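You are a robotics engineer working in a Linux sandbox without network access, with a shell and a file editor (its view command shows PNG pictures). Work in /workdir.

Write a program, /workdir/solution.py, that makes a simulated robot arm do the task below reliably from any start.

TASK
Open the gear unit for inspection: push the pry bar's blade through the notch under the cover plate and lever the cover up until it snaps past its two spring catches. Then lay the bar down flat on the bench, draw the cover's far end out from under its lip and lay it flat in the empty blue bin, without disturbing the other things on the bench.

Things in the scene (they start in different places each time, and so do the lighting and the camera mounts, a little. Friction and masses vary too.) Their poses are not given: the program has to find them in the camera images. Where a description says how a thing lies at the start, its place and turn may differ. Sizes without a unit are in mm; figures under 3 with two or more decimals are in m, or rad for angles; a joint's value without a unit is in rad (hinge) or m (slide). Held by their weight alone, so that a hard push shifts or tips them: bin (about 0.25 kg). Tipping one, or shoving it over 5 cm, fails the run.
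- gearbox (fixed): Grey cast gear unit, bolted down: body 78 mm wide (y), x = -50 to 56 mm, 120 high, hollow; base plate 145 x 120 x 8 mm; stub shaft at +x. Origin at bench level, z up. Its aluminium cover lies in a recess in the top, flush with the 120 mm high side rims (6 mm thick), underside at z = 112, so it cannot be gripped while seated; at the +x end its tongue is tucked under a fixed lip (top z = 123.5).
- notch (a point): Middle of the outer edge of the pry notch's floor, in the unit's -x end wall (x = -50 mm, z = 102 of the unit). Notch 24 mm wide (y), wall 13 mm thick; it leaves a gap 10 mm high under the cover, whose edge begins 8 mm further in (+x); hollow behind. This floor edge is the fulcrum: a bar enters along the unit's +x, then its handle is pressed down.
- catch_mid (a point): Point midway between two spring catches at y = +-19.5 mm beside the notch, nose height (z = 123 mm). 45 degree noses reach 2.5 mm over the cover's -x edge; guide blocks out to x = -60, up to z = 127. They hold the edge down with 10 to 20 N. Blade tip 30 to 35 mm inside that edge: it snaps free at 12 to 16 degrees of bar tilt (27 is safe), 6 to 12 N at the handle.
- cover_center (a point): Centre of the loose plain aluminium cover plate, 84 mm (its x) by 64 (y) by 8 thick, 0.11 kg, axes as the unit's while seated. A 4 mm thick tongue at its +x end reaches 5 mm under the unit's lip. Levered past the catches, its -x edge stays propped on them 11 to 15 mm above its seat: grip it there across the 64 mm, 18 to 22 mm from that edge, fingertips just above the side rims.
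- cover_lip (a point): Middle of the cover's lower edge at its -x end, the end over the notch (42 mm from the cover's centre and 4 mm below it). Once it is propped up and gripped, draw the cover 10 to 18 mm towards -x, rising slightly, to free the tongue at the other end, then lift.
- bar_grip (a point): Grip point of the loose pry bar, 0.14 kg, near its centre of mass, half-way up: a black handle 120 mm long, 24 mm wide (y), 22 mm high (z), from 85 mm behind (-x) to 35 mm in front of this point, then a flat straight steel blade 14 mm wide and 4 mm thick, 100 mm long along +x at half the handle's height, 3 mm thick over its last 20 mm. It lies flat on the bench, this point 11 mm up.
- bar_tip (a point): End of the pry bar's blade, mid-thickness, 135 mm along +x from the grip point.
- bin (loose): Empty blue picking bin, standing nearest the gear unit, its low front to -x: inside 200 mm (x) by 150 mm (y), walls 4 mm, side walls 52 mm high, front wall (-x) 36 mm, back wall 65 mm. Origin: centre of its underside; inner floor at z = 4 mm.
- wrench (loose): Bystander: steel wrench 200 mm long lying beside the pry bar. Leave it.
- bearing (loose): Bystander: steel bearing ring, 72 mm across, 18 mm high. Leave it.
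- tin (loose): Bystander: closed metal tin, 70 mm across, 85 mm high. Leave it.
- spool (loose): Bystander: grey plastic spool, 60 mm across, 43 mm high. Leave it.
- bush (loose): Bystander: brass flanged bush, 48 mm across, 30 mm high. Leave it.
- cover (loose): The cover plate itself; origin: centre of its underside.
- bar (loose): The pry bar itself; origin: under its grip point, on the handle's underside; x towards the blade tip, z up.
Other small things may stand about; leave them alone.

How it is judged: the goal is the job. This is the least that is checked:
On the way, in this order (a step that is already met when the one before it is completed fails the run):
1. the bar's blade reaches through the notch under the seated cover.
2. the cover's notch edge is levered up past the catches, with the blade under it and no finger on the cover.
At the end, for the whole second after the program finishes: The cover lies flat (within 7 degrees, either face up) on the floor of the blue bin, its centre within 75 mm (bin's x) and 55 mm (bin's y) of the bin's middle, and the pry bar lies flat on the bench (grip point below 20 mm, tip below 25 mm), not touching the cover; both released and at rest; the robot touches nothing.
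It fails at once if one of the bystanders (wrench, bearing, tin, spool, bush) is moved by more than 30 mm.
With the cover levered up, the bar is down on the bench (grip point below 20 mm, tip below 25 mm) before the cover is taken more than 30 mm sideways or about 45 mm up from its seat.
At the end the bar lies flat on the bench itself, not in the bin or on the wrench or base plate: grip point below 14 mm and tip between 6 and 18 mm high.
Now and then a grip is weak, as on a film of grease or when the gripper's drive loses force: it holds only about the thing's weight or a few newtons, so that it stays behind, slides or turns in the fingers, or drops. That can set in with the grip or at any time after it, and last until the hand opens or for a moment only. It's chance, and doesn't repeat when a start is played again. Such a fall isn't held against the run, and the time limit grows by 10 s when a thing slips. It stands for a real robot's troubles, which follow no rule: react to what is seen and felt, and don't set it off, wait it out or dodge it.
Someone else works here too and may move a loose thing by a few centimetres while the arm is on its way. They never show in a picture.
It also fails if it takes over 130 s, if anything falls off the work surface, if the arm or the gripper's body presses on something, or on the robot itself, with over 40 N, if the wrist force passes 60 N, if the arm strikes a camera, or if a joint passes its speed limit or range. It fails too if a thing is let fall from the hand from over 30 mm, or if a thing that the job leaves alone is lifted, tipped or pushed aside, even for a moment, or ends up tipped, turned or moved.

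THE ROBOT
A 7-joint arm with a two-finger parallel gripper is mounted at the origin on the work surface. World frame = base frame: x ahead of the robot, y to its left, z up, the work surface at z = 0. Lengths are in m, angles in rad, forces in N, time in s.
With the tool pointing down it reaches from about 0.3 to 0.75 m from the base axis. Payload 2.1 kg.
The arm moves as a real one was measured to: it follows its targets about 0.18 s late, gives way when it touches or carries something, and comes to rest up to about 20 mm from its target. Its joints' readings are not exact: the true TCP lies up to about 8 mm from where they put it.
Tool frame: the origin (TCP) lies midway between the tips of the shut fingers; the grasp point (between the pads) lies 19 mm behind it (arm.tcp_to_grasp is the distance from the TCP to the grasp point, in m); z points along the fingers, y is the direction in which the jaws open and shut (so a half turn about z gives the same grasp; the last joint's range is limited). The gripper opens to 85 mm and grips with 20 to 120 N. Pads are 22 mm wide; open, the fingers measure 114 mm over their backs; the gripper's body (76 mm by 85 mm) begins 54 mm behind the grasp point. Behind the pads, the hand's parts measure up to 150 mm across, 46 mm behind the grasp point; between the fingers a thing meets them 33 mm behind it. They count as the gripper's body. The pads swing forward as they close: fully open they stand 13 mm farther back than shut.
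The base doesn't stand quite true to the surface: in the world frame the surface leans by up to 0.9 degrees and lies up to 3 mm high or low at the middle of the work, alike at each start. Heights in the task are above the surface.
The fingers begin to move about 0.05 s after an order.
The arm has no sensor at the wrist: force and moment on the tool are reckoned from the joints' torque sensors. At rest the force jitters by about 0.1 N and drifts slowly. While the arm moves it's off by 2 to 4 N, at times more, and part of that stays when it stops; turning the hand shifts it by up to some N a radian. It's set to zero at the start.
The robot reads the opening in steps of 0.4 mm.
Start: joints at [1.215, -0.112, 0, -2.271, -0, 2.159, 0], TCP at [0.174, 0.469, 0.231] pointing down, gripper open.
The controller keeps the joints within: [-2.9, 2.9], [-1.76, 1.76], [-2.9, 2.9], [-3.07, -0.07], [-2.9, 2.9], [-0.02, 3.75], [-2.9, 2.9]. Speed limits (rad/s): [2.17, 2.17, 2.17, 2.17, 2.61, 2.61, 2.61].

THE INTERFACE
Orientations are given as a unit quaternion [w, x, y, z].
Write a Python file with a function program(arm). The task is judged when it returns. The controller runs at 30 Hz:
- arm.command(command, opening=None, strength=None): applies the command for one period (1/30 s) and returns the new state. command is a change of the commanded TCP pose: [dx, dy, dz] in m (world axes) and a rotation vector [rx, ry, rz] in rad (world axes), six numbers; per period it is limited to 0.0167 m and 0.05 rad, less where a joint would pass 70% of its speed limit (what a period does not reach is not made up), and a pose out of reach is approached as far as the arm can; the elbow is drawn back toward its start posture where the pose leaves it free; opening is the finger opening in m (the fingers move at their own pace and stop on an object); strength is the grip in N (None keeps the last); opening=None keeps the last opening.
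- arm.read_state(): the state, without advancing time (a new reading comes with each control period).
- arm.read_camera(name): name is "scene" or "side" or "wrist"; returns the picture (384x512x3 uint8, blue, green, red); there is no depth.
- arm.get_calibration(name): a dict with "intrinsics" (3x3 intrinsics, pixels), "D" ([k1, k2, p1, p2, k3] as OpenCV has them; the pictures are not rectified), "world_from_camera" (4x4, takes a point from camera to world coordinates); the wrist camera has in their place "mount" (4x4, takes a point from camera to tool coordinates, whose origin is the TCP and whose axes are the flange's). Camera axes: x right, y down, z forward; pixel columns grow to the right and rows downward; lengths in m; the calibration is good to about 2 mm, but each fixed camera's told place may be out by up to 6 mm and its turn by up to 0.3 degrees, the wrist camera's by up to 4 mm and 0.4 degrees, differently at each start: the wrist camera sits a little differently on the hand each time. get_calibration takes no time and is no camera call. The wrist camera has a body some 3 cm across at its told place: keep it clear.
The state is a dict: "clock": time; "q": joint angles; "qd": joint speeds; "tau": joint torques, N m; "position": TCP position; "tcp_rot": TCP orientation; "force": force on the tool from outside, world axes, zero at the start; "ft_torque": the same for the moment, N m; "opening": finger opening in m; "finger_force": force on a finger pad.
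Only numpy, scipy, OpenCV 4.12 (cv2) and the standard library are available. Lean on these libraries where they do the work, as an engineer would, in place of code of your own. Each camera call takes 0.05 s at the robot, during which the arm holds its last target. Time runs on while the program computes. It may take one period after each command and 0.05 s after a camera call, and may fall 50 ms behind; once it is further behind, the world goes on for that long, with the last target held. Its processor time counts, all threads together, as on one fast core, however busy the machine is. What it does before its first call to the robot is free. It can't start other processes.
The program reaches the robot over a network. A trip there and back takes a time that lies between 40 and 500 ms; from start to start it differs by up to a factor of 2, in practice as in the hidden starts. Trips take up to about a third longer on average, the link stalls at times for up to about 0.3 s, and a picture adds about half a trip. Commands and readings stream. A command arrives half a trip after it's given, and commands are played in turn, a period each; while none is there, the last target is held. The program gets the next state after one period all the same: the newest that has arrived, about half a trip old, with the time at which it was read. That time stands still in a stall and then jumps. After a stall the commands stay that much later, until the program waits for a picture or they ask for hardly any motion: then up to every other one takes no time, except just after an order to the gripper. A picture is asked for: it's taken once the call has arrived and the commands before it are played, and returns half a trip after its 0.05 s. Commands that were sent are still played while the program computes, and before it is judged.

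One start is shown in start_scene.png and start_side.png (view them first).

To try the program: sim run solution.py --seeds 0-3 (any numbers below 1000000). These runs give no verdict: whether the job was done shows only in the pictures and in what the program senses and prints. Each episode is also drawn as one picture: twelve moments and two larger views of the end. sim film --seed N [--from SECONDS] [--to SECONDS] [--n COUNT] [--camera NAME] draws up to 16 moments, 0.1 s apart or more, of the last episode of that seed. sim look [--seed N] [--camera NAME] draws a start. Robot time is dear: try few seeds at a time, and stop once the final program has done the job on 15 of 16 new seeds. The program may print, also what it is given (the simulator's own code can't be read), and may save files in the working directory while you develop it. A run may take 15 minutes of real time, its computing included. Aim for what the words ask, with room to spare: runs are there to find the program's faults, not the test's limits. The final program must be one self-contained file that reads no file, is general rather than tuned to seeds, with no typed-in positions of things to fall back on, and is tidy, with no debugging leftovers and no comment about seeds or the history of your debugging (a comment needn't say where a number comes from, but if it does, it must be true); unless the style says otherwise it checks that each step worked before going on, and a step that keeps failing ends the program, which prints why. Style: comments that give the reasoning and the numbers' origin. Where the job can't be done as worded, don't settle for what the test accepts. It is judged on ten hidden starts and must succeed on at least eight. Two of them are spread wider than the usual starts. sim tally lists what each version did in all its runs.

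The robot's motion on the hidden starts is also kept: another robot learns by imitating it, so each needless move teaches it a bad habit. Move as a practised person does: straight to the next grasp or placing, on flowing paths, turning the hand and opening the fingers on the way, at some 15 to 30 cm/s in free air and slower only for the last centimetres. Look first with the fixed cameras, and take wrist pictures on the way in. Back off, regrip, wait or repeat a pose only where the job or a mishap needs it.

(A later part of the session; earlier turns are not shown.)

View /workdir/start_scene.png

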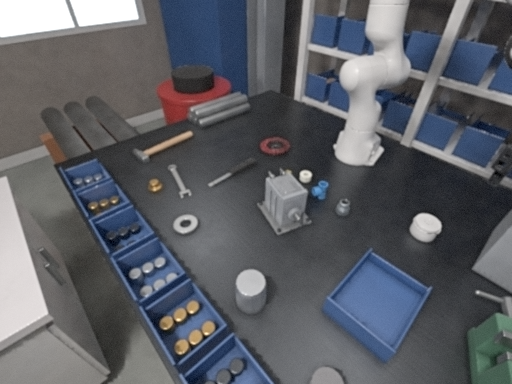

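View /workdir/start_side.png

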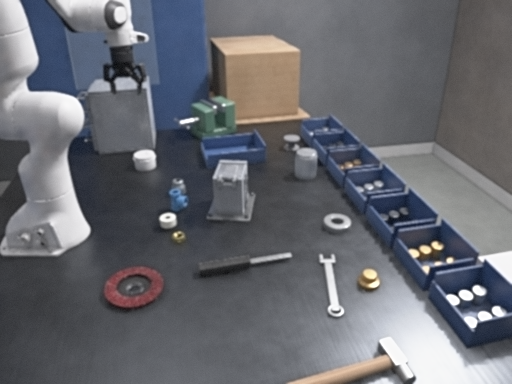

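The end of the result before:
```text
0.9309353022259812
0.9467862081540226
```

```bash
cd /workdir; time sim run exp1.py --seeds 1; cat > v.py <<'E'
import pickle,cv2,numpy as np
log,pics=pickle.load(open('data/exp1.pkl','rb'))
im=[p[1] for p in pics];im+=[im[0]*0]*(-len(im)%3)
cv2.imwrite('o.png',np.vstack([np.hstack(im[i:i+3]) for i in range(0,len(im),3)]))
cv2.imwrite('o2.png',np.vstack([np.hstack([cv2.resize(im[j][:300,100:400],None,fx=2.6,fy=2.6,interpolation=2) for j in (i,i+1)]) for i in (2,4)]))
E
python3 v.py
```

View /workdir/o.png

View /workdir/o2.png

```text
seed 1: ran (37.08 s)
  peaks (forces smoothed over 0.04 s; joint_speed as a share of its limit): {'wrist_N': 0.72, 'joint_speed': 0.6}
  printed:
    pic 0.0 0.2667
    3.55 [-1.3 -3.6 -4.1] [-0.66 -1.05  1.36] [ 0.56  0.31 -0.28 -1.68  0.07  1.99  0.41] [-2.6  2.  -0.9]
    pic 3.55 3.9667
    5.98 [-7.5 -3.7 -2.8] [-1.33  0.61  1.6 ] [ 0.4   0.43 -0.24 -1.65  0.09  2.05  1.34] [-6.2  4.4  0.8]
    pic 5.9833 6.3833
    8.38 [-3.3 -3.6 -4.7] [-1.92 -0.14 -1.05] [-0.01  0.6  -0.06 -1.36  0.25  1.85  1.1 ] [-4.7  3.3  0.8]
    pic 8.3833 8.85
    10.32 [-7.4  3.7 -3.4] [-0.32  1.02 -1.06] [-0.09  0.7   0.01 -1.34  0.24  1.91  1.07] [-3.8  3.   1.3]
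    pic 10.3167 10.7333
    12.72 [ 8.9 -3.3 -6.8] [-1.99  0.11 -0.72] [-0.28  0.57  0.13 -1.44  0.36  1.75  0.97] [-2.8  2.5  0.2]
    pic 12.7167 13.15
    15.65 [ 4.7  3.5 -4.2] [0.93 0.46 1.21] [-0.45 -0.08 -0.03 -2.5   0.41  2.42  1.46] [-1.5  4.6 -0.5]
    pic 15.65 16.025
    18.03 [ 3.7  3.7 -5.3] [1.21 1.03 1.27] [-0.48 -0.17  0.07 -2.66  0.31  2.69  2.45] [-0.3  4.3  0.2]
    pic 18.0333 18.4667
    19.98 [ 3.4  3.7 -5.2] [1.45 1.14 1.15] [-0.55 -0.18  0.16 -2.69  0.2   2.73  2.82] [0.4 3.1 0.1]
    21.45 [ 2.3  3.3 -2.8] [0.65 0.12 1.73] [-1.28 -0.32  0.97 -2.69  0.54  2.71  2.88] [1.  4.  0.4]
    pic 21.45 21.8667
    23.38 [-4.8  1.3  2.5] [0.04 1.44 1.06] [-1.59 -0.23  1.31 -2.71  0.55  2.84  2.88] [0.7 3.4 2. ]
    pic 23.375 23.775
    24.49 [-6.6  2.2  0.6] [-0.11  1.58  1.26] [-1.61 -0.23  1.34 -2.71  0.55  2.84  2.88] [0.4 4.6 1.1]
    25.17 [-9.   2.3 -1.1] [-0.21  1.72  1.29] [-1.63 -0.23  1.36 -2.71  0.55  2.85  2.88] [1.6 4.6 2. ]
    25.88 [-9.   2.2 -1.3] [-0.25  1.68  1.3 ] [-1.65 -0.23  1.38 -2.7   0.55  2.85  2.88] [0.3 5.1 1. ]
    26.54 [-8.9  2.2 -1.4] [-0.26  1.63  1.3 ] [-1.67 -0.23  1.4  -2.7   0.55  2.85  2.88] [ 0.   3.4 -0.2]
    27.27 [-7.6  2.2 -2.6] [-0.16  1.41  1.06] [-1.67 -0.23  1.4  -2.69  0.56  2.85  2.88] [-0.   3.8 -0.8]
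    27.99 [-6.4  1.5 -3.3] [-0.07  1.14  0.75] [-1.67 -0.23  1.4  -2.69  0.56  2.85  2.88] [-0.   5.4 -0.7]
    28.68 [-5.3  2.  -3.7] [0.05 0.82 0.55] [-1.65 -0.23  1.38 -2.69  0.57  2.85  2.88] [-0.1  4.  -1.3]
    29.37 [-4.3  2.2 -4.1] [0.15 0.52 0.34] [-1.64 -0.23  1.37 -2.69  0.57  2.85  2.88] [-0.8  4.3 -0.7]
    30.38 [-4.3  2.1 -4. ] [0.15 0.5  0.32] [-1.63 -0.23  1.37 -2.69  0.57  2.85  2.88] [-0.4  4.1 -0.6]
    pic 30.3833 30.7583
    31.77 [-4.3  2.1 -4. ] [0.15 0.5  0.32] [-1.63 -0.23  1.37 -2.69  0.57  2.85  2.88] [-0.4  4.1 -0.7]
    pic 31.7667 32.1417
    33.13 [-4.3  2.1 -4. ] [0.15 0.5  0.32] [-1.63 -0.23  1.37 -2.69  0.57  2.85  2.88] [-0.8  4.  -0.6]
    pic 33.1333 33.5333
    35.53 [-4.3  2.3 -0.1] [-0.68  0.24 -1.73] [-1.   -0.2   0.56 -2.61  0.55  2.53  1.76] [-2.3  4.7 -0.8]
seed 1 drawn, picture: /workdir/pics/film_13_1.png
1 run

real	0m39.318s
user	0m0.024s
sys	0m0.004s
```

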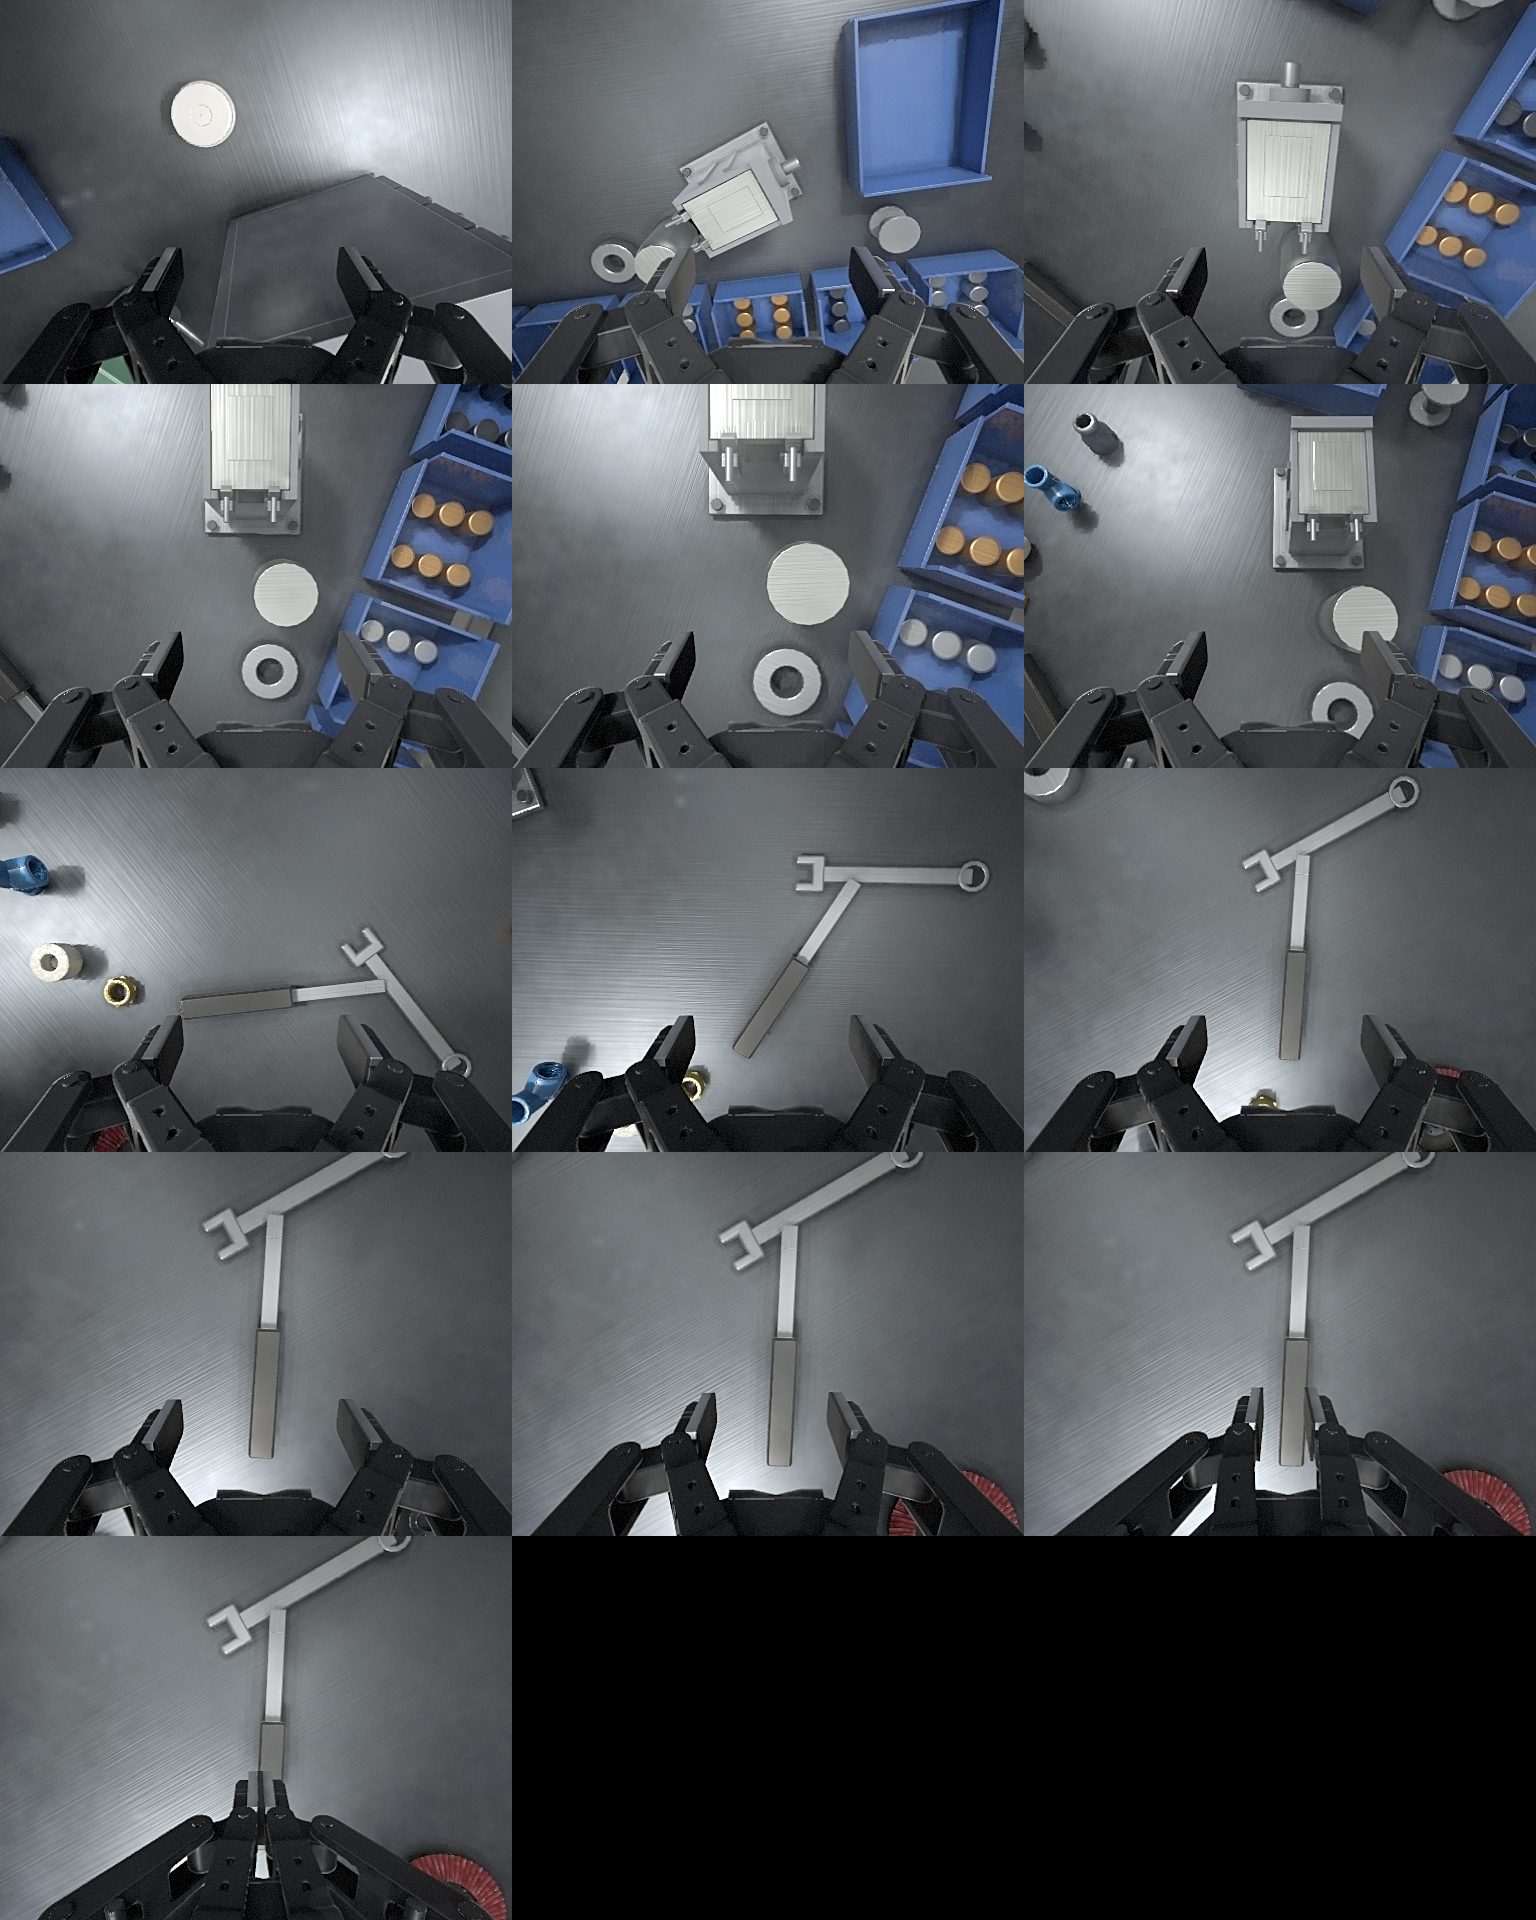

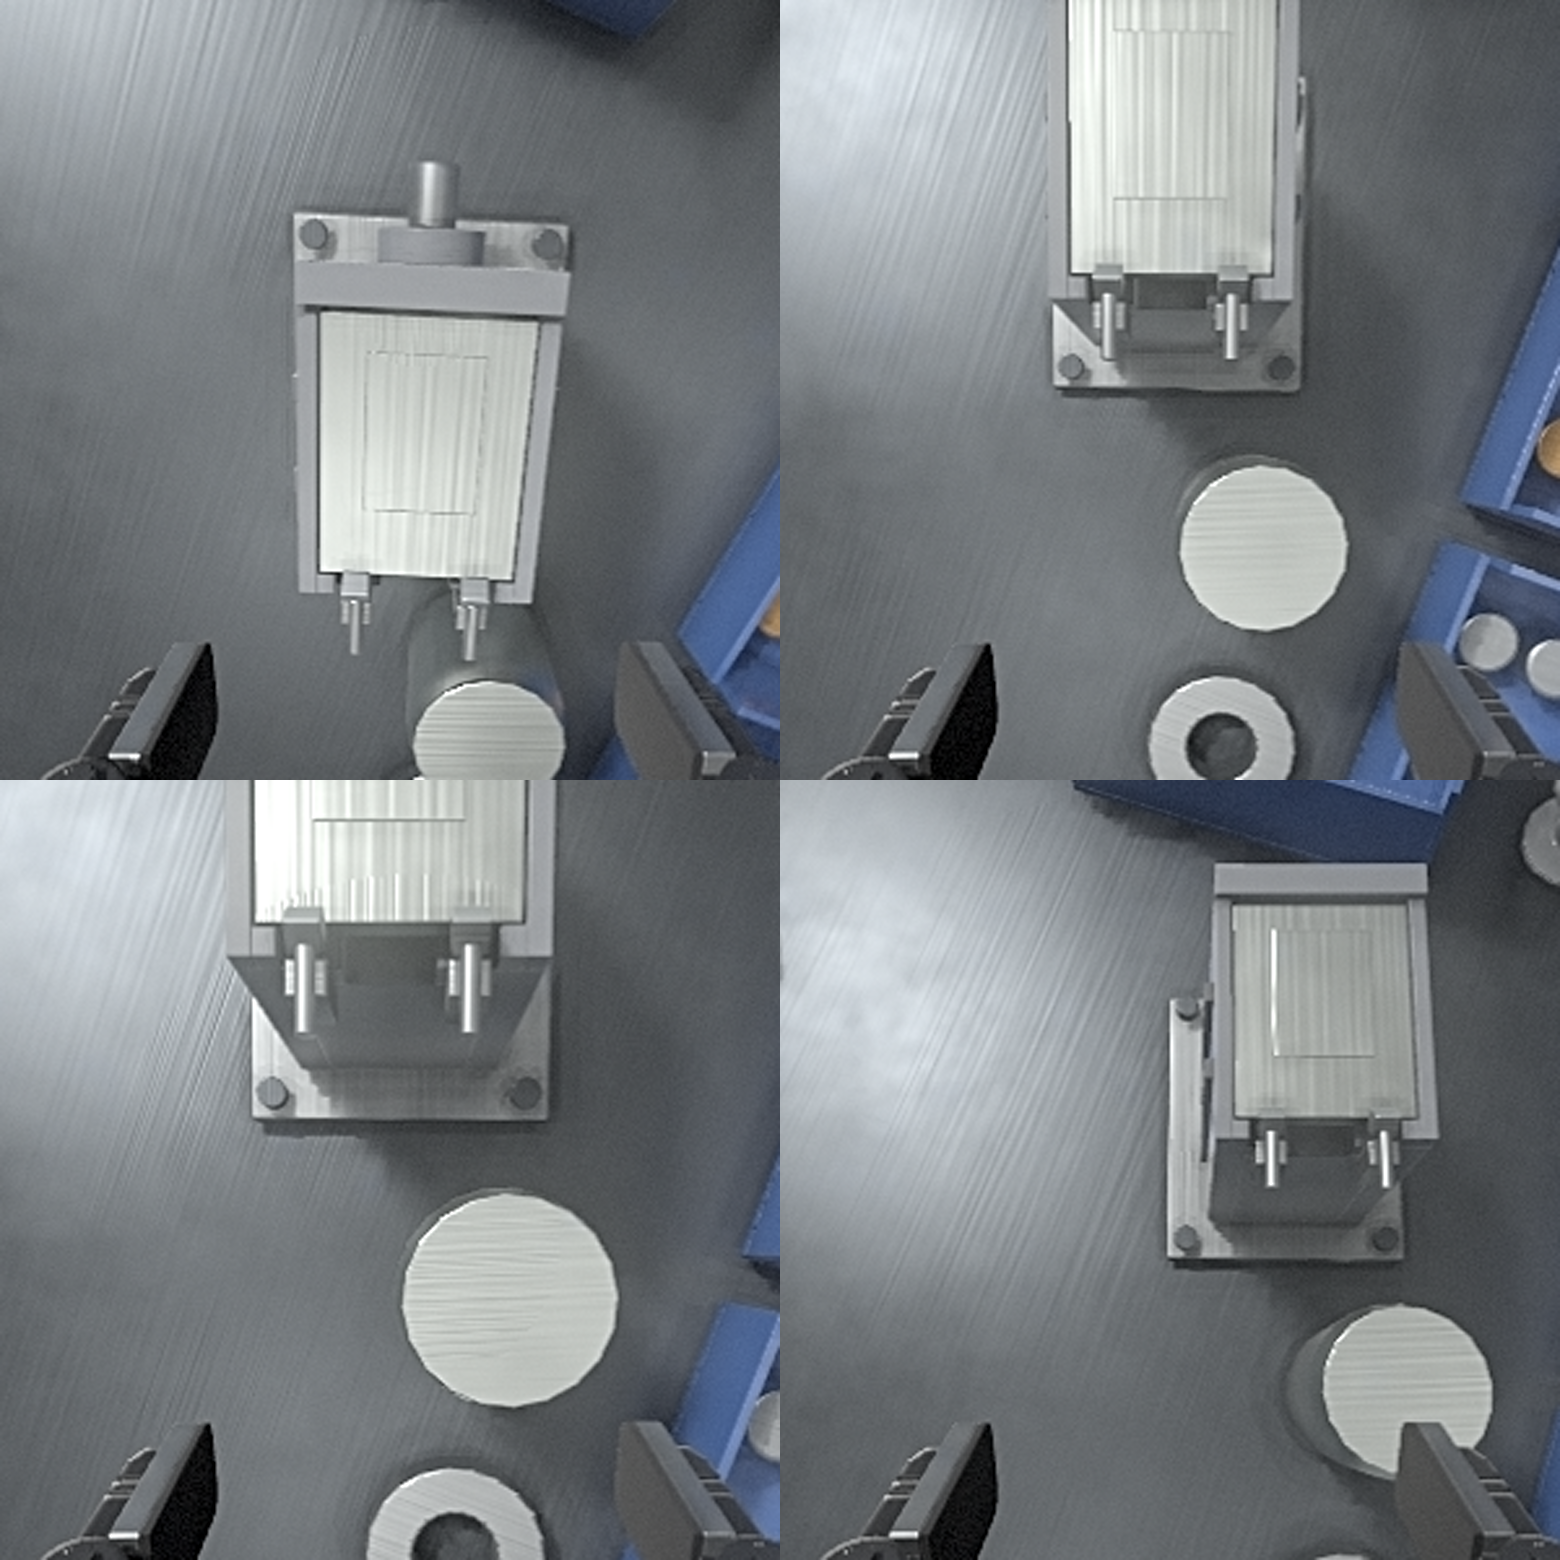

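```bash
cd /workdir; cat > exp2.py <<'E'
import numpy as np, cv2, pickle
from scipy.spatial.transform import Rotation as Ro
def Rof(s): q=s['tcp_rot']; return Ro.from_quat([*q[1:],q[0]])
def down(yaw,tilt=0): return Ro.from_euler('z',yaw,degrees=True)*Ro.from_euler('x',np.pi)*Ro.from_euler('y',tilt,degrees=True)
def program(arm):
    s=arm.read_state(); st={'p':s['position'].copy(),'R':Rof(s)}; log=[]
    def step(p,R,o=None):
        s=arm.command([*(p-st['p']),*(R*st['R'].inv()).as_rotvec()],o); st['p']=p; st['R']=R
        log.append((p,R.as_quat(),s)); return s
    def go(p,R,T,o=None,hold=15):
        p0,R0=st['p'],st['R']; rv=(R*R0.inv()).as_rotvec(); n=int(T*30); p=np.array(p)
        for i in range(1,n+1):
            u=i/n;u=u*u*(3-2*u); step(p0+(p-p0)*u,Ro.from_rotvec(rv*u)*R0,o)
        for i in range(hold): s=step(p,R)
    rng=np.random.default_rng(0)
    for c,R in (([.45,.3,.2],down(-80,0)),([.62,.0,.2],down(-80,-20)),([.45,-.25,.15],down(20,-15))):
        go(c,R,3)
        for k in range(9):
            go(c+rng.uniform(-.03,.03,3),Ro.from_rotvec(rng.uniform(-.1,.1,3))*R,1.2)
    pickle.dump(log,open('data/exp2.pkl','wb'))
E
sim run exp2.py --seeds 2
cat > kin.py <<'E'
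import numpy as np
from scipy.spatial.transform import Rotation as Ro
DH=[(0,.333,0),(0,0,-1),(0,.316,1),(.0825,0,1),(-.0825,.384,-1),(0,0,1),(.088,0,1)]
def fk(q,L=0.):
    T=np.eye(4);Z=[];O=[]
    for (a,d,k),t in zip(DH,q):
        ca,sa=(1,0) if k==0 else (0,k);c,s=np.cos(t),np.sin(t)
        T=T@np.array([[c,-s,0,a],[s*ca,c*ca,-sa,-d*sa],[s*sa,c*sa,ca,d*ca],[0,0,0,1]]);Z.append(T[:3,2]);O.append(T[:3,3])
    T=T.copy();T[:3,3]=T[:3,3]+T[:3,2]*(.107+L);Z=np.array(Z);O=np.array(O)
    return T,np.vstack([np.cross(Z,T[:3,3]-O).T,Z.T])
if __name__=='__main__':
    import pickle
    log=pickle.load(open('data/exp2.pkl','rb'))
    for p,q,s in log[::300]:
        T,J=fk(s['q']);w=s['tcp_rot'];print(T[:3,:3].T@(s['position']-T[:3,3]),Ro.from_matrix(T[:3,:3].T@Ro.from_quat([*w[1:],w[0]]).as_matrix()).as_rotvec())
    print(np.round(np.diff([l[2]['clock'] for l in log[:200]]),3))
E
python3 kin.py; python3 -c "import matplotlib"
```

```text
seed 2: ran (57.97 s)
  peaks (forces smoothed over 0.04 s; joint_speed as a share of its limit): {'wrist_N': 0.55, 'joint_speed': 0.38}
seed 2 drawn, picture: /workdir/pics/film_14_2.png
1 run
[ 7.27555964e-18 -5.93143012e-16  1.73400000e-01] [ 1.72698137e-15  3.64835059e-18 -4.52017624e-17]
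[-5.08636507e-16  7.80349303e-17  1.73400000e-01] [-4.18073926e-16 -1.60256645e-15  1.86384721e-16]
[-4.80268557e-16  2.31424597e-16  1.73400000e-01] [-6.32726555e-16 -1.60468907e-15  1.07538089e-16]
[-3.97781081e-16 -1.42013891e-16  1.73400000e-01] [ 5.52351325e-16 -1.52595090e-15  2.12018884e-16]
[-3.53464078e-17 -4.40824596e-16  1.73400000e-01] [ 1.66919807e-15  1.61552358e-16 -4.73157293e-17]
[ 3.95373984e-16 -4.12960738e-16  1.73400000e-01] [ 1.24405593e-15  1.16362806e-15 -1.13455969e-16]
[0.    0.    0.    0.008 0.025 0.    0.    0.15  0.05  0.033 0.025 0.033
 0.025 0.033 0.033 0.033 0.05  0.033 0.017 0.033 0.033 0.033 0.033 0.033
 0.033 0.042 0.033 0.025 0.033 0.008 0.025 0.033 0.075 0.033 0.033 0.033
 0.033 0.033 0.033 0.017 0.025 0.033 0.05  0.033 0.033 0.033 0.033 0.033
 0.008 0.033 0.067 0.033 0.025 0.033 0.042 0.033 0.033 0.033 0.033 0.033
 0.033 0.033 0.033 0.033 0.033 0.033 0.033 0.033 0.042 0.033 0.017 0.025
 0.033 0.05  0.025 0.017 0.033 0.042 0.033 0.042 0.033 0.042 0.033 0.033
 0.033 0.017 0.033 0.05  0.033 0.033 0.033 0.033 0.033 0.033 0.033 0.025
 0.033 0.05  0.033 0.017 0.025 0.033 0.008 0.025 0.033 0.083 0.025 0.033
 0.033 0.033 0.042 0.033 0.033 0.033 0.042 0.033 0.017 0.033 0.025 0.033
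 0.033 0.025 0.033 0.058 0.033 0.033 0.033 0.033 0.033 0.033 0.033 0.033
 0.033 0.025 0.033 0.042 0.033 0.033 0.033 0.008 0.025 0.033 0.033 0.033
 0.042 0.    0.    0.    0.    0.2   0.033 0.017 0.033 0.033 0.033 0.033
 0.033 0.033 0.033 0.033 0.042 0.033 0.033 0.033 0.042 0.033 0.017 0.033
 0.017 0.017 0.033 0.075 0.017 0.033 0.033 0.033 0.033 0.05  0.033 0.033
 0.025 0.033 0.033 0.05  0.025 0.033 0.033 0.033 0.033 0.033 0.033 0.033
 0.033 0.042 0.033 0.025 0.033 0.008 0.025]
Traceback (most recent call last):
  File "<string>", line 1, in <module>
    import matplotlib
ModuleNotFoundError: No module named 'matplotlib'
```

```bash
cd /workdir; cat > ident.py <<'E'
import pickle,numpy as np
from kin import *
from scipy.optimize import least_squares
log=pickle.load(open('data/exp2.pkl','rb'))
Q=np.array([l[2]['q'] for l in log]);QD=np.array([l[2]['qd'] for l in log])
q0=np.array([1.215,-.112,0,-2.271,0,2.159,0])
def ik(k):
    q=Q[0].copy();out=[]
    for p,r,s in log:
        for it in range(2):
            T,J=fk(q,.1734);e=np.r_[p-T[:3,3],(Ro.from_quat(r)*Ro.from_matrix(T[:3,:3]).inv()).as_rotvec()]
            Ji=np.linalg.pinv(J);q=q+Ji@e+(it==0)*k*(np.eye(7)-Ji@J)@(q0-q)
        out.append(q)
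    return np.array(out)
ends=[];i=0
for b in range(3):
    i+=105;ends.append(i-1)
    for k in range(9): i+=51;ends.append(i-1)
for k in (0.005,.01,.02,.05,.1,.2):
    t=ik(k);print(k,np.round(np.std((Q-t)[ends],0),4))
np.set_printoptions(linewidth=200,suppress=True)
for e in ends:
    p,r,s=log[e];T,J=fk(Q[e],.1734)
    err=np.r_[T[:3,3]-p,(Ro.from_matrix(T[:3,:3])*Ro.from_quat(r).inv()).as_rotvec()]
    print(np.round(np.linalg.pinv(J)@err*1e3,1),np.round((Q[e]-Q[e-45])*1e3),np.round(np.abs(QD[e]).max(),3), np.round(s['force'],1))
E
python3 ident.py
```

```text
0.005 [0.144  0.0372 0.1621 0.0323 0.0953 0.0512 0.0623]
0.01 [0.1406 0.037  0.156  0.0322 0.093  0.0507 0.0614]
0.02 [0.14   0.0361 0.1536 0.0321 0.0909 0.0502 0.0606]
0.05 [0.1408 0.0347 0.1531 0.0319 0.0889 0.0496 0.0599]
0.1 [0.1414 0.0341 0.1533 0.0319 0.0882 0.0493 0.0596]
0.2 [0.1415 0.034  0.1532 0.0319 0.0881 0.0493 0.0596]
[  2.8 -10.5   3.1 -16.2  -9.1  -6.3 -23.6] [-239.  137.  -68.  112.   -0.   25. 1017.] 0.102 [-1.9  0.3  0.5]
[  5.1  -8.8   2.  -23.6   3.4  22.5  28.9] [-59. 106.  53.  73. -38. -52. -21.] 0.033 [-1.8  0.4  0.9]
[  2.3  27.3   0.4  27.3 -25.6 -23.4  -9.2] [-55. -38.  33.  15. 153.  14.  22.] 0.025 [-0.8 -1.3 -1.7]
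[  4.5   0.1   2.7 -15.3   6.1  21.   27.8] [ -33.   -0.    8.   44. -124. -105.  -13.] 0.019 [-0.9  0.5 -0.8]
[ -2.5  13.    1.1  21.4  13.3 -28.5 -22.1] [ 19.   2.  53. -99. -28. 102.  35.] 0.026 [-1.  -1.2  0.5]
[  6.1  15.6   4.7  -0.3 -31.   13.9  40.2] [ -45.  -90.  -26.    4.  131.    8. -121.] 0.004 [-1.4 -0.1 -0.9]
[ -2.7   9.3   0.7  16.5  12.1 -26.6 -22.7] [ -0.  68.  10. -33. -25.  91.  60.] 0.008 [-2.7 -0.2  1.5]
[ -2.3  12.7   0.7  -4.2  14.1  18.  -23.7] [  46.   -5.   33.  114.  -71. -146.  121.] 0.004 [-1.7 -1.1 -1.4]
[  6.   34.8   3.4  35.9 -31.5 -26.4  42.4] [ -30.  -51.  -36. -174.   26.  212. -116.] 0.02 [-1.3  0.5  0.2]
[ -1.9 -10.7   0.1 -23.2  14.3  19.7 -24.9] [  41.   24.   37.  137.   -1. -260.  168.] 0.038 [-0.7 -2.1 -0.1]
[ 16.6 -17.8  -7.2 -34.9 -29.   32.8  34. ] [-386.  271.    1.  326.  217. -135. -509.] 0.106 [-3.3  2.   0.3]
[ 10.3  30.2  -5.3  37.6 -32.3 -19.3  36.4] [-144.  -21.   95.  -56.   53.   50.  -23.] 0.057 [-0.4  0.6  1.4]
[  6.7 -14.9   0.1 -23.7   2.9   2.4  28.4] [-31.  24.  62.  -3. -54.   8. -54.] 0.028 [-1.4 -0.9  2.2]
[ -2.6   8.6   4.9 -11.4  12.8  28.7 -22.5] [  58.   -5.   46.   31. -120.  -35.  103.] 0.023 [-2.  -2.2 -0.3]
[ 14.8 -15.6  -5.1 -30.9 -27.   30.7  27.1] [-12.  24.   0.  65.  11. -54.   0.] 0.015 [-2.8  0.3 -0.2]
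[ 14.5 -17.5  -6.  -34.  -24.5  31.   20.9] [-47.  67.   0. 137.   6. -56.  -0.] 0.03 [-3.4  0.1 -0.5]
[ 13.6  38.2  -5.7  52.1 -35.3 -25.4  41.1] [ -41.  -95.   26. -174.  124.   92.  -98.] 0.147 [-1.2 -1.3 -0.6]
[ -3.5 -18.2   4.4 -43.3  10.1  36.2 -23.4] [  29.  232.   12.  259.  -67. -150.   56.] 0.087 [-1.4 -0.6  0.7]
[  6.1  28.1   1.1  38.2 -26.6 -21.9  -6.5] [ -18. -280.    1. -293.   50.  121.   58.] 0.08 [-0.3  0.4  0.7]
[  2.2 -15.2  -0.7 -28.7   8.9   9.2  20.8] [ 29. 138.  -0. 120. -67.  15. -35.] 0.04 [-2.6 -0.8  0.4]
[  4.3  29.4   3.2  32.3  21.9 -21.1  28.3] [-112. -189.  -92. -328. -291.  198. -950.] 0.121 [ 0.9  0.  -0.5]
[ -5.3  27.3   2.7  20.2  27.5  15.4 -35. ] [ 43. -65. -13. -84. -70.  -1. 136.] 0.058 [ 0.2 -2.3 -0.3]
[ -2.1 -27.8   1.3 -47.8   8.2  39.4   3.6] [ 25.  62. -10. 146.   0. -95.   0.] 0.13 [-2.1 -0.1 -0.1]
[  7.6  30.    1.8  32.5 -16.7 -22.5  31. ] [ -33.  -82.  -41. -100.   84.   89. -140.] 0.078 [ 1.6 -0.7 -0.8]
[ -7.2 -27.9   3.5 -35.3  25.7   3.3 -13.5] [ 16. 141.  10.  61. -48.  50.  -1.] 0.126 [-1.8 -0.1  1.4]
[ -3.3  -2.9   0.7 -22.2   4.2  33.5  -3.2] [ 30.   0.   0.  18.  -0. -51.   0.] 0.027 [-0.2 -3.  -2.2]
[  2.4 -21.7   2.6 -38.9 -13.8  33.7 -13.8] [ -2.  20. -23.  89.  49. -90.  -0.] 0.048 [-1.8  0.9 -1.8]
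[  7.6  26.7  -1.8  26.2 -16.3 -17.5  29.1] [  -2.  -90.   10. -226.   18.  186.  -77.] 0.035 [ 0.3 -2.2  0.1]
[  3.1  25.2   4.4  24.7  20.1 -16.9  15.3] [-58. -46. -12. -65.  -1.  61. -24.] 0.007 [ 1.1 -0.9 -0.5]
[ -8.5 -19.3   2.9 -33.3  25.5  31.7 -31.9] [  39.   27.   16.  169.  -86. -109.  119.] 0.029 [-1.2  0.  -0.7]
```

```bash
cd /workdir; cat > plot.py <<'E'
import numpy as np,cv2
def plot(rows,fn='o.png',W=1500,H=190,x=None):
    out=[];cols=[(0,0,220),(0,150,0),(220,0,0),(0,140,200),(180,0,180),(120,120,0),(0,0,0)]
    for name,A in rows:
        A=np.asarray(A,float).reshape(len(A),-1);im=np.full((H,W,3),255,np.uint8);lo,hi=np.nanmin(A),np.nanmax(A)+1e-9
        xx=np.arange(len(A)) if x is None else np.asarray(x)
        X=(xx-xx[0])/(xx[-1]-xx[0])*(W-1);Y=lambda v:(H-5-(v-lo)/(hi-lo)*(H-10))
        st=10**np.floor(np.log10((hi-lo)/2));st*=2 if (hi-lo)/st>10 else 1
        for g in np.arange(np.ceil(lo/st)*st,hi,st): cv2.line(im,(0,int(Y(g))),(W,int(Y(g))),(225,)*3);cv2.putText(im,'%g'%round(g,5),(W-50,int(Y(g))),0,.35,(0,0,0))
        st=10**np.floor(np.log10((xx[-1]-xx[0])/4))
        for g in np.arange(np.ceil(xx[0]/st)*st,xx[-1],st): u=int((g-xx[0])/(xx[-1]-xx[0])*(W-1));cv2.line(im,(u,0),(u,H),(225,)*3);cv2.putText(im,'%g'%round(g,3),(u,H-2),0,.35,(0,0,0))
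        for j in range(A.shape[1]): cv2.polylines(im,[np.int32(np.c_[X,Y(A[:,j])]*16)],False,cols[j%7],1,16,4)
        cv2.putText(im,name,(3,12),0,.45,(0,0,0));im[-1]=0;out.append(im)
    cv2.imwrite(fn,np.vstack(out))
E
cat > id2.py <<'E'
import pickle,numpy as np
from kin import *;from plot import plot
log=pickle.load(open('data/exp2.pkl','rb'))[:1100]
Q=np.array([l[2]['q'] for l in log]);P=np.array([l[0] for l in log]);M=np.array([l[2]['position'] for l in log])
Rc=Ro.from_quat([l[1] for l in log]);Rm=Ro.from_quat([np.roll(l[2]['tcp_rot'],-1) for l in log])
a,b=(Rc*Rc[600].inv()).as_rotvec(),(Rm*Rc[600].inv()).as_rotvec()
s=slice(620,1100)
plot([('xyz'[i],np.c_[P[s,i],M[s,i]]*1e3) for i in range(3)]+[('r'+'xyz'[i],np.c_[a[s,i],b[s,i]]*57.3) for i in range(3)]+[('q1,q3',Q[s][:,[0,2]])])
E
python3 id2.py
```

View /workdir/o.png

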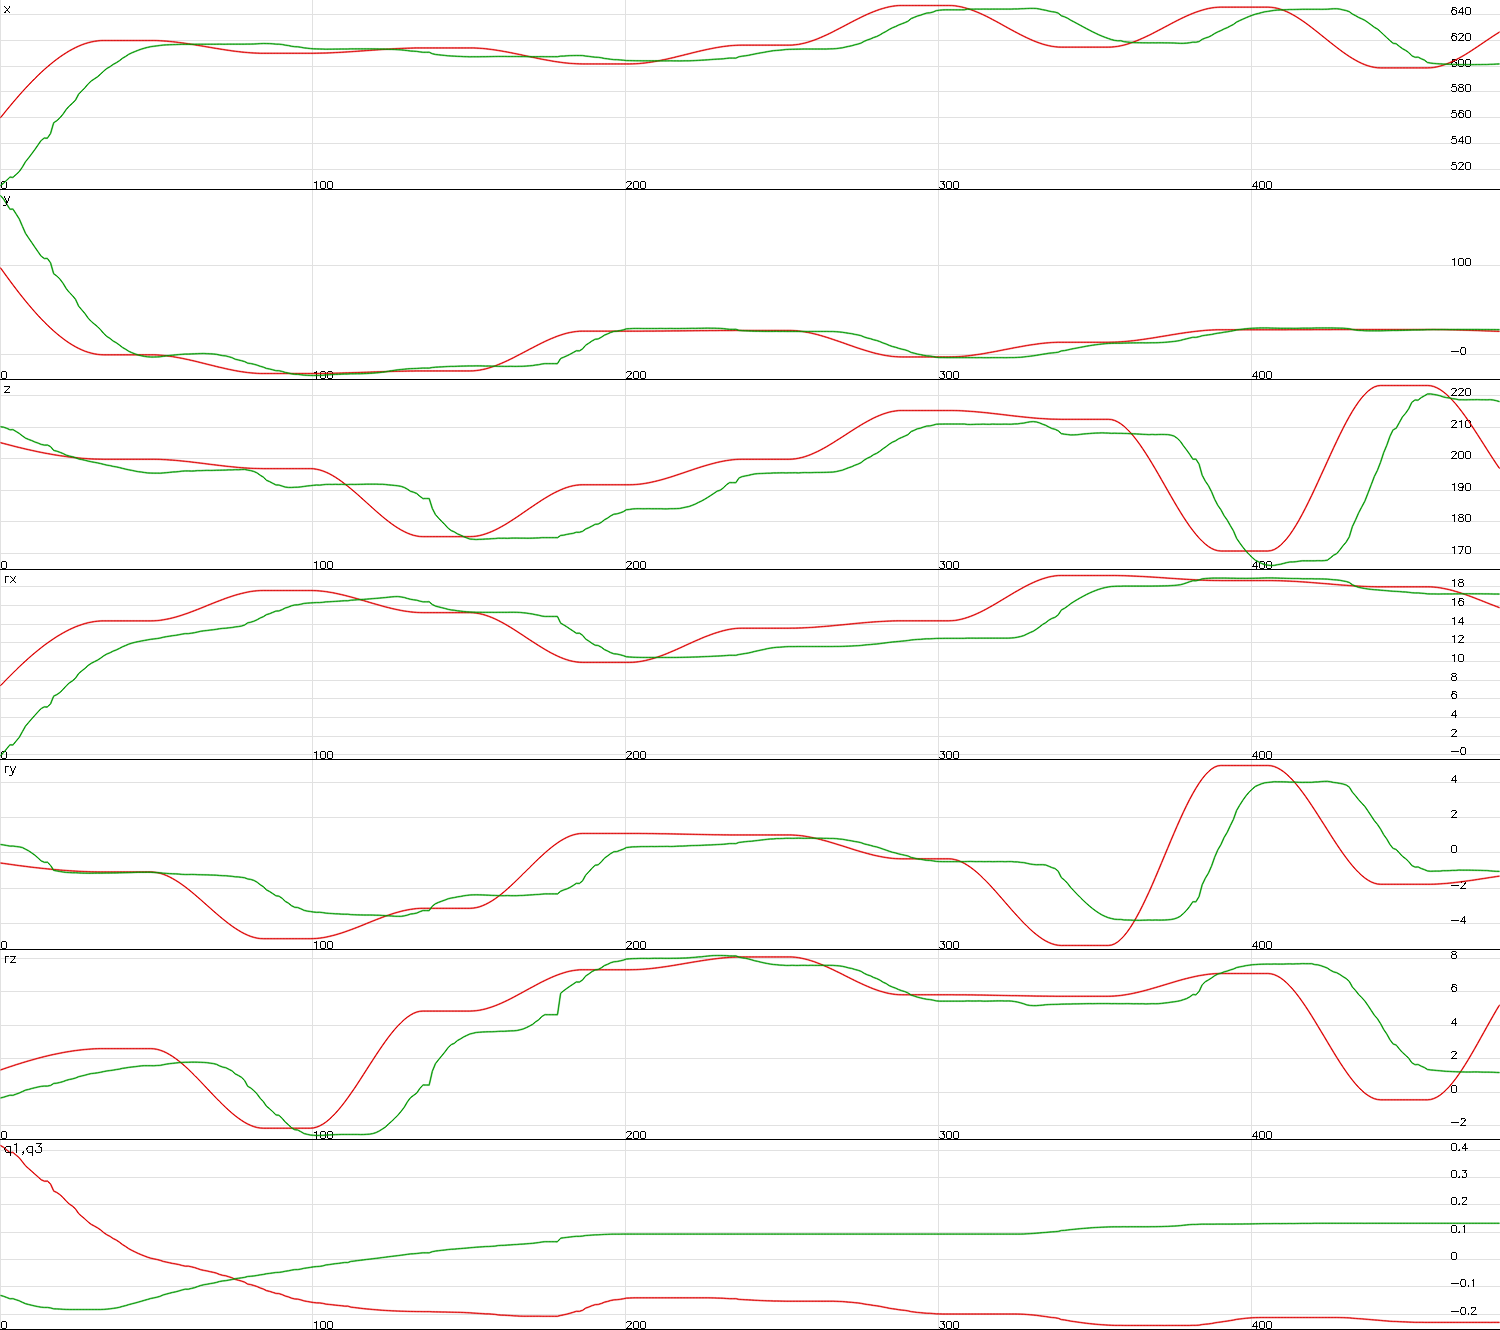

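```bash
cd /workdir; cat > id3.py <<'E'
import pickle,numpy as np
from kin import *;from plot import plot
from scipy.optimize import least_squares
np.set_printoptions(linewidth=200,suppress=True,precision=4)
log=pickle.load(open('data/exp2.pkl','rb'))
Q=np.array([l[2]['q'] for l in log]);q0=np.array([1.215,-.112,0,-2.271,0,2.159,0])
P=np.array([l[0] for l in log]);R=Ro.from_quat([l[1] for l in log]).as_matrix()
T0,_=fk(q0,.1734);Tm,_=fk(Q[0],.1734)
P=P+T0[:3,3]-Tm[:3,3];R=R@Tm[:3,:3].T@T0[:3,:3]
def ik(w):
    q=q0.copy();out=[]
    for p,r in zip(P,R):
        T,J=fk(q,.1734);A=r@T[:3,:3].T;e=np.r_[p-T[:3,3],.5*np.array([A[2,1]-A[1,2],A[0,2]-A[2,0],A[1,0]-A[0,1]])]
        Ji=J.T@np.linalg.inv(J@J.T);q=q+Ji@e+(np.eye(7)-Ji@J)@(w*(q0-q));out.append(q)
    return np.array(out)
f=lambda w:(ik(w)[:-18]-Q[18:])[::5,[0,2,4]].ravel()
r=least_squares(f,np.array([0,.01,.01,.01,.01,.01,0]),x_scale=.01,max_nfev=12);print(r.x,r.fun.std())
t=ik(r.x);plot([('q%d'%(j+1),np.c_[t[:-18,j],Q[18:,j]]) for j in range(7)])
np.save('data/qt.npy',t)
E
python3 id3.py
```

View /workdir/o.png

```text
[-0.      0.0213  0.019  -0.1151  0.0263  0.0491  0.0002] 0.010074318975085565
```

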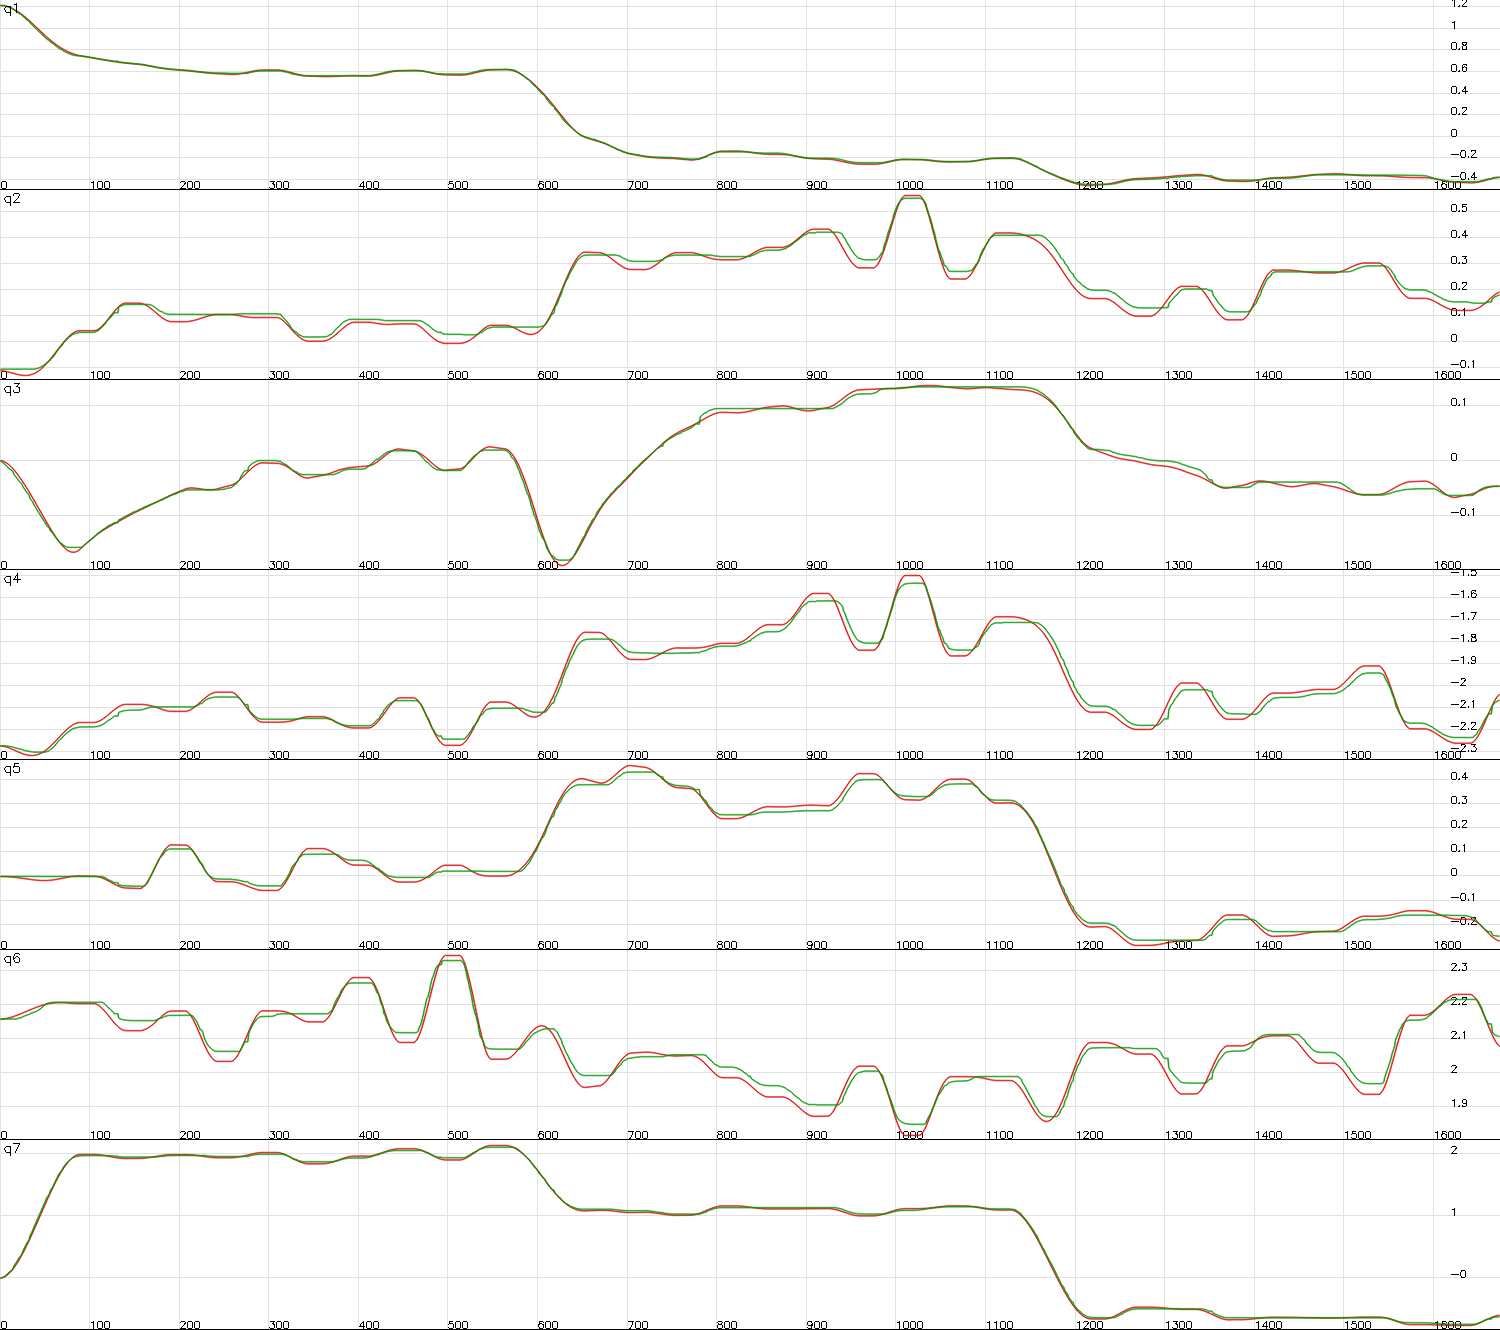

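```bash
cd /workdir; cat > id4.py <<'E'
import pickle,numpy as np
from kin import *;from plot import plot
from scipy.optimize import least_squares
np.set_printoptions(linewidth=200,suppress=True,precision=3)
q0=np.array([1.215,-.112,0,-2.271,0,2.159,0])
log=pickle.load(open('data/exp2.pkl','rb'))
Q=np.array([l[2]['q'] for l in log]);TAU=np.array([l[2]['tau'] for l in log])
P=np.array([l[0] for l in log]);R=Ro.from_quat([l[1] for l in log]).as_matrix()
T0,_=fk(q0,.1734);Tm,_=fk(Q[0],.1734)
import sys
if sys.argv[1]=='1': P=P+T0[:3,3]-Tm[:3,3];R=R@Tm[:3,:3].T@T0[:3,:3]
def ik(w):
    q=q0.copy();out=[]
    for p,r in zip(P,R):
        T,J=fk(q,.1734);A=r@T[:3,:3].T;e=np.r_[p-T[:3,3],.5*np.array([A[2,1]-A[1,2],A[0,2]-A[2,0],A[1,0]-A[0,1]])]
        Ji=J.T@np.linalg.inv(J@J.T);q=q+Ji@e+(np.eye(7)-Ji@J)@(w*(q0-q));out.append(q)
    return np.array(out)
for g in (.0167,.02,.025): print(g,(ik(np.array([0,1,1,1,1,1,0])*g)[:-18]-Q[18:]).std(0))
QT=ik(np.array([0,1,1,1,1,1,0])*.02)
ends=[];i=0
for b in range(3):
    i+=105;ends.append(i-1)
    for k in range(9): i+=51;ends.append(i-1)
ends=np.array(ends[:-1])
JF=np.array([fk(q,0)[1] for q in QT]);JT=np.array([fk(q,.1734)[1] for q in QT])
Kq=np.array([40,30,50,25,35,25,10.])
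def sim(x):
    tf,b=x[:7],x[7:14];Kx=np.repeat(x[14:16],3);q=q0.copy();out=np.zeros_like(QT)
    for i in range(0,len(QT),3):
        J=JF[i];K=np.diag(Kq)+J.T@(Kx[:,None]*J);qp=q.copy();e=QT[i]-q;t=K@e+b;d=np.zeros(7)
        for it in range(12):
            for j in range(7):
                u=t[j]+K[j,j]*d[j];n=(u-min(max(u,-tf[j]),tf[j]))/K[j,j];t-=K[j]*(n-d[j]);d[j]=n
        q=q+d;out[i:i+3]=q
    return out
def f(x):
    o=sim(x);e=o[ends]-Q[ends+13];c=np.einsum('nij,nj->ni',JT[ends],e)*[1,1,1,.15,.15,.15]
    return np.r_[c.ravel(),.05*e.ravel()]*1e3
x=np.r_[[.8]*7,[0]*7,400,15]
print('none',(np.einsum('nij,nj->ni',JT[ends],QT[ends]-Q[ends+13])*1e3).std(0))
r=least_squares(f,x,x_scale=np.r_[[.1]*14,50,2],diff_step=None,max_nfev=12);print(r.x);print(r.fun[:len(ends)*6].reshape(-1,6).std(0))
E
python3 id4.py 0 & python3 id4.py 1 > o1; wait; cat o1
```

```text
0.0167 [0.011 0.017 0.01  0.024 0.017 0.019 0.021]
0.02 [0.01  0.017 0.006 0.024 0.016 0.019 0.02 ]
0.025 [0.015 0.017 0.013 0.024 0.015 0.019 0.02 ]
none [ 3.637  2.277  2.042 16.636 12.958 16.449]
[  0.61    0.987   0.732   0.977   0.886   0.566   0.511   0.767   1.185   0.461  -0.616  -0.134  -0.014   0.032 431.538  15.849]
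[0.324 0.519 0.33  0.902 0.568 0.171]
0.0167 [0.011 0.017 0.01  0.024 0.015 0.018 0.02 ]
0.02 [0.009 0.017 0.006 0.024 0.015 0.018 0.02 ]
0.025 [0.013 0.017 0.012 0.024 0.014 0.018 0.02 ]
none [ 3.65   2.282  2.035 15.525 12.609 16.41 ]
[  0.576   0.964   0.694   0.979   0.88    0.576   0.528   0.572   2.029   0.285  -1.183  -0.052  -0.002   0.001 419.208  16.01 ]
[0.326 0.477 0.374 0.321 0.241 0.151]
```

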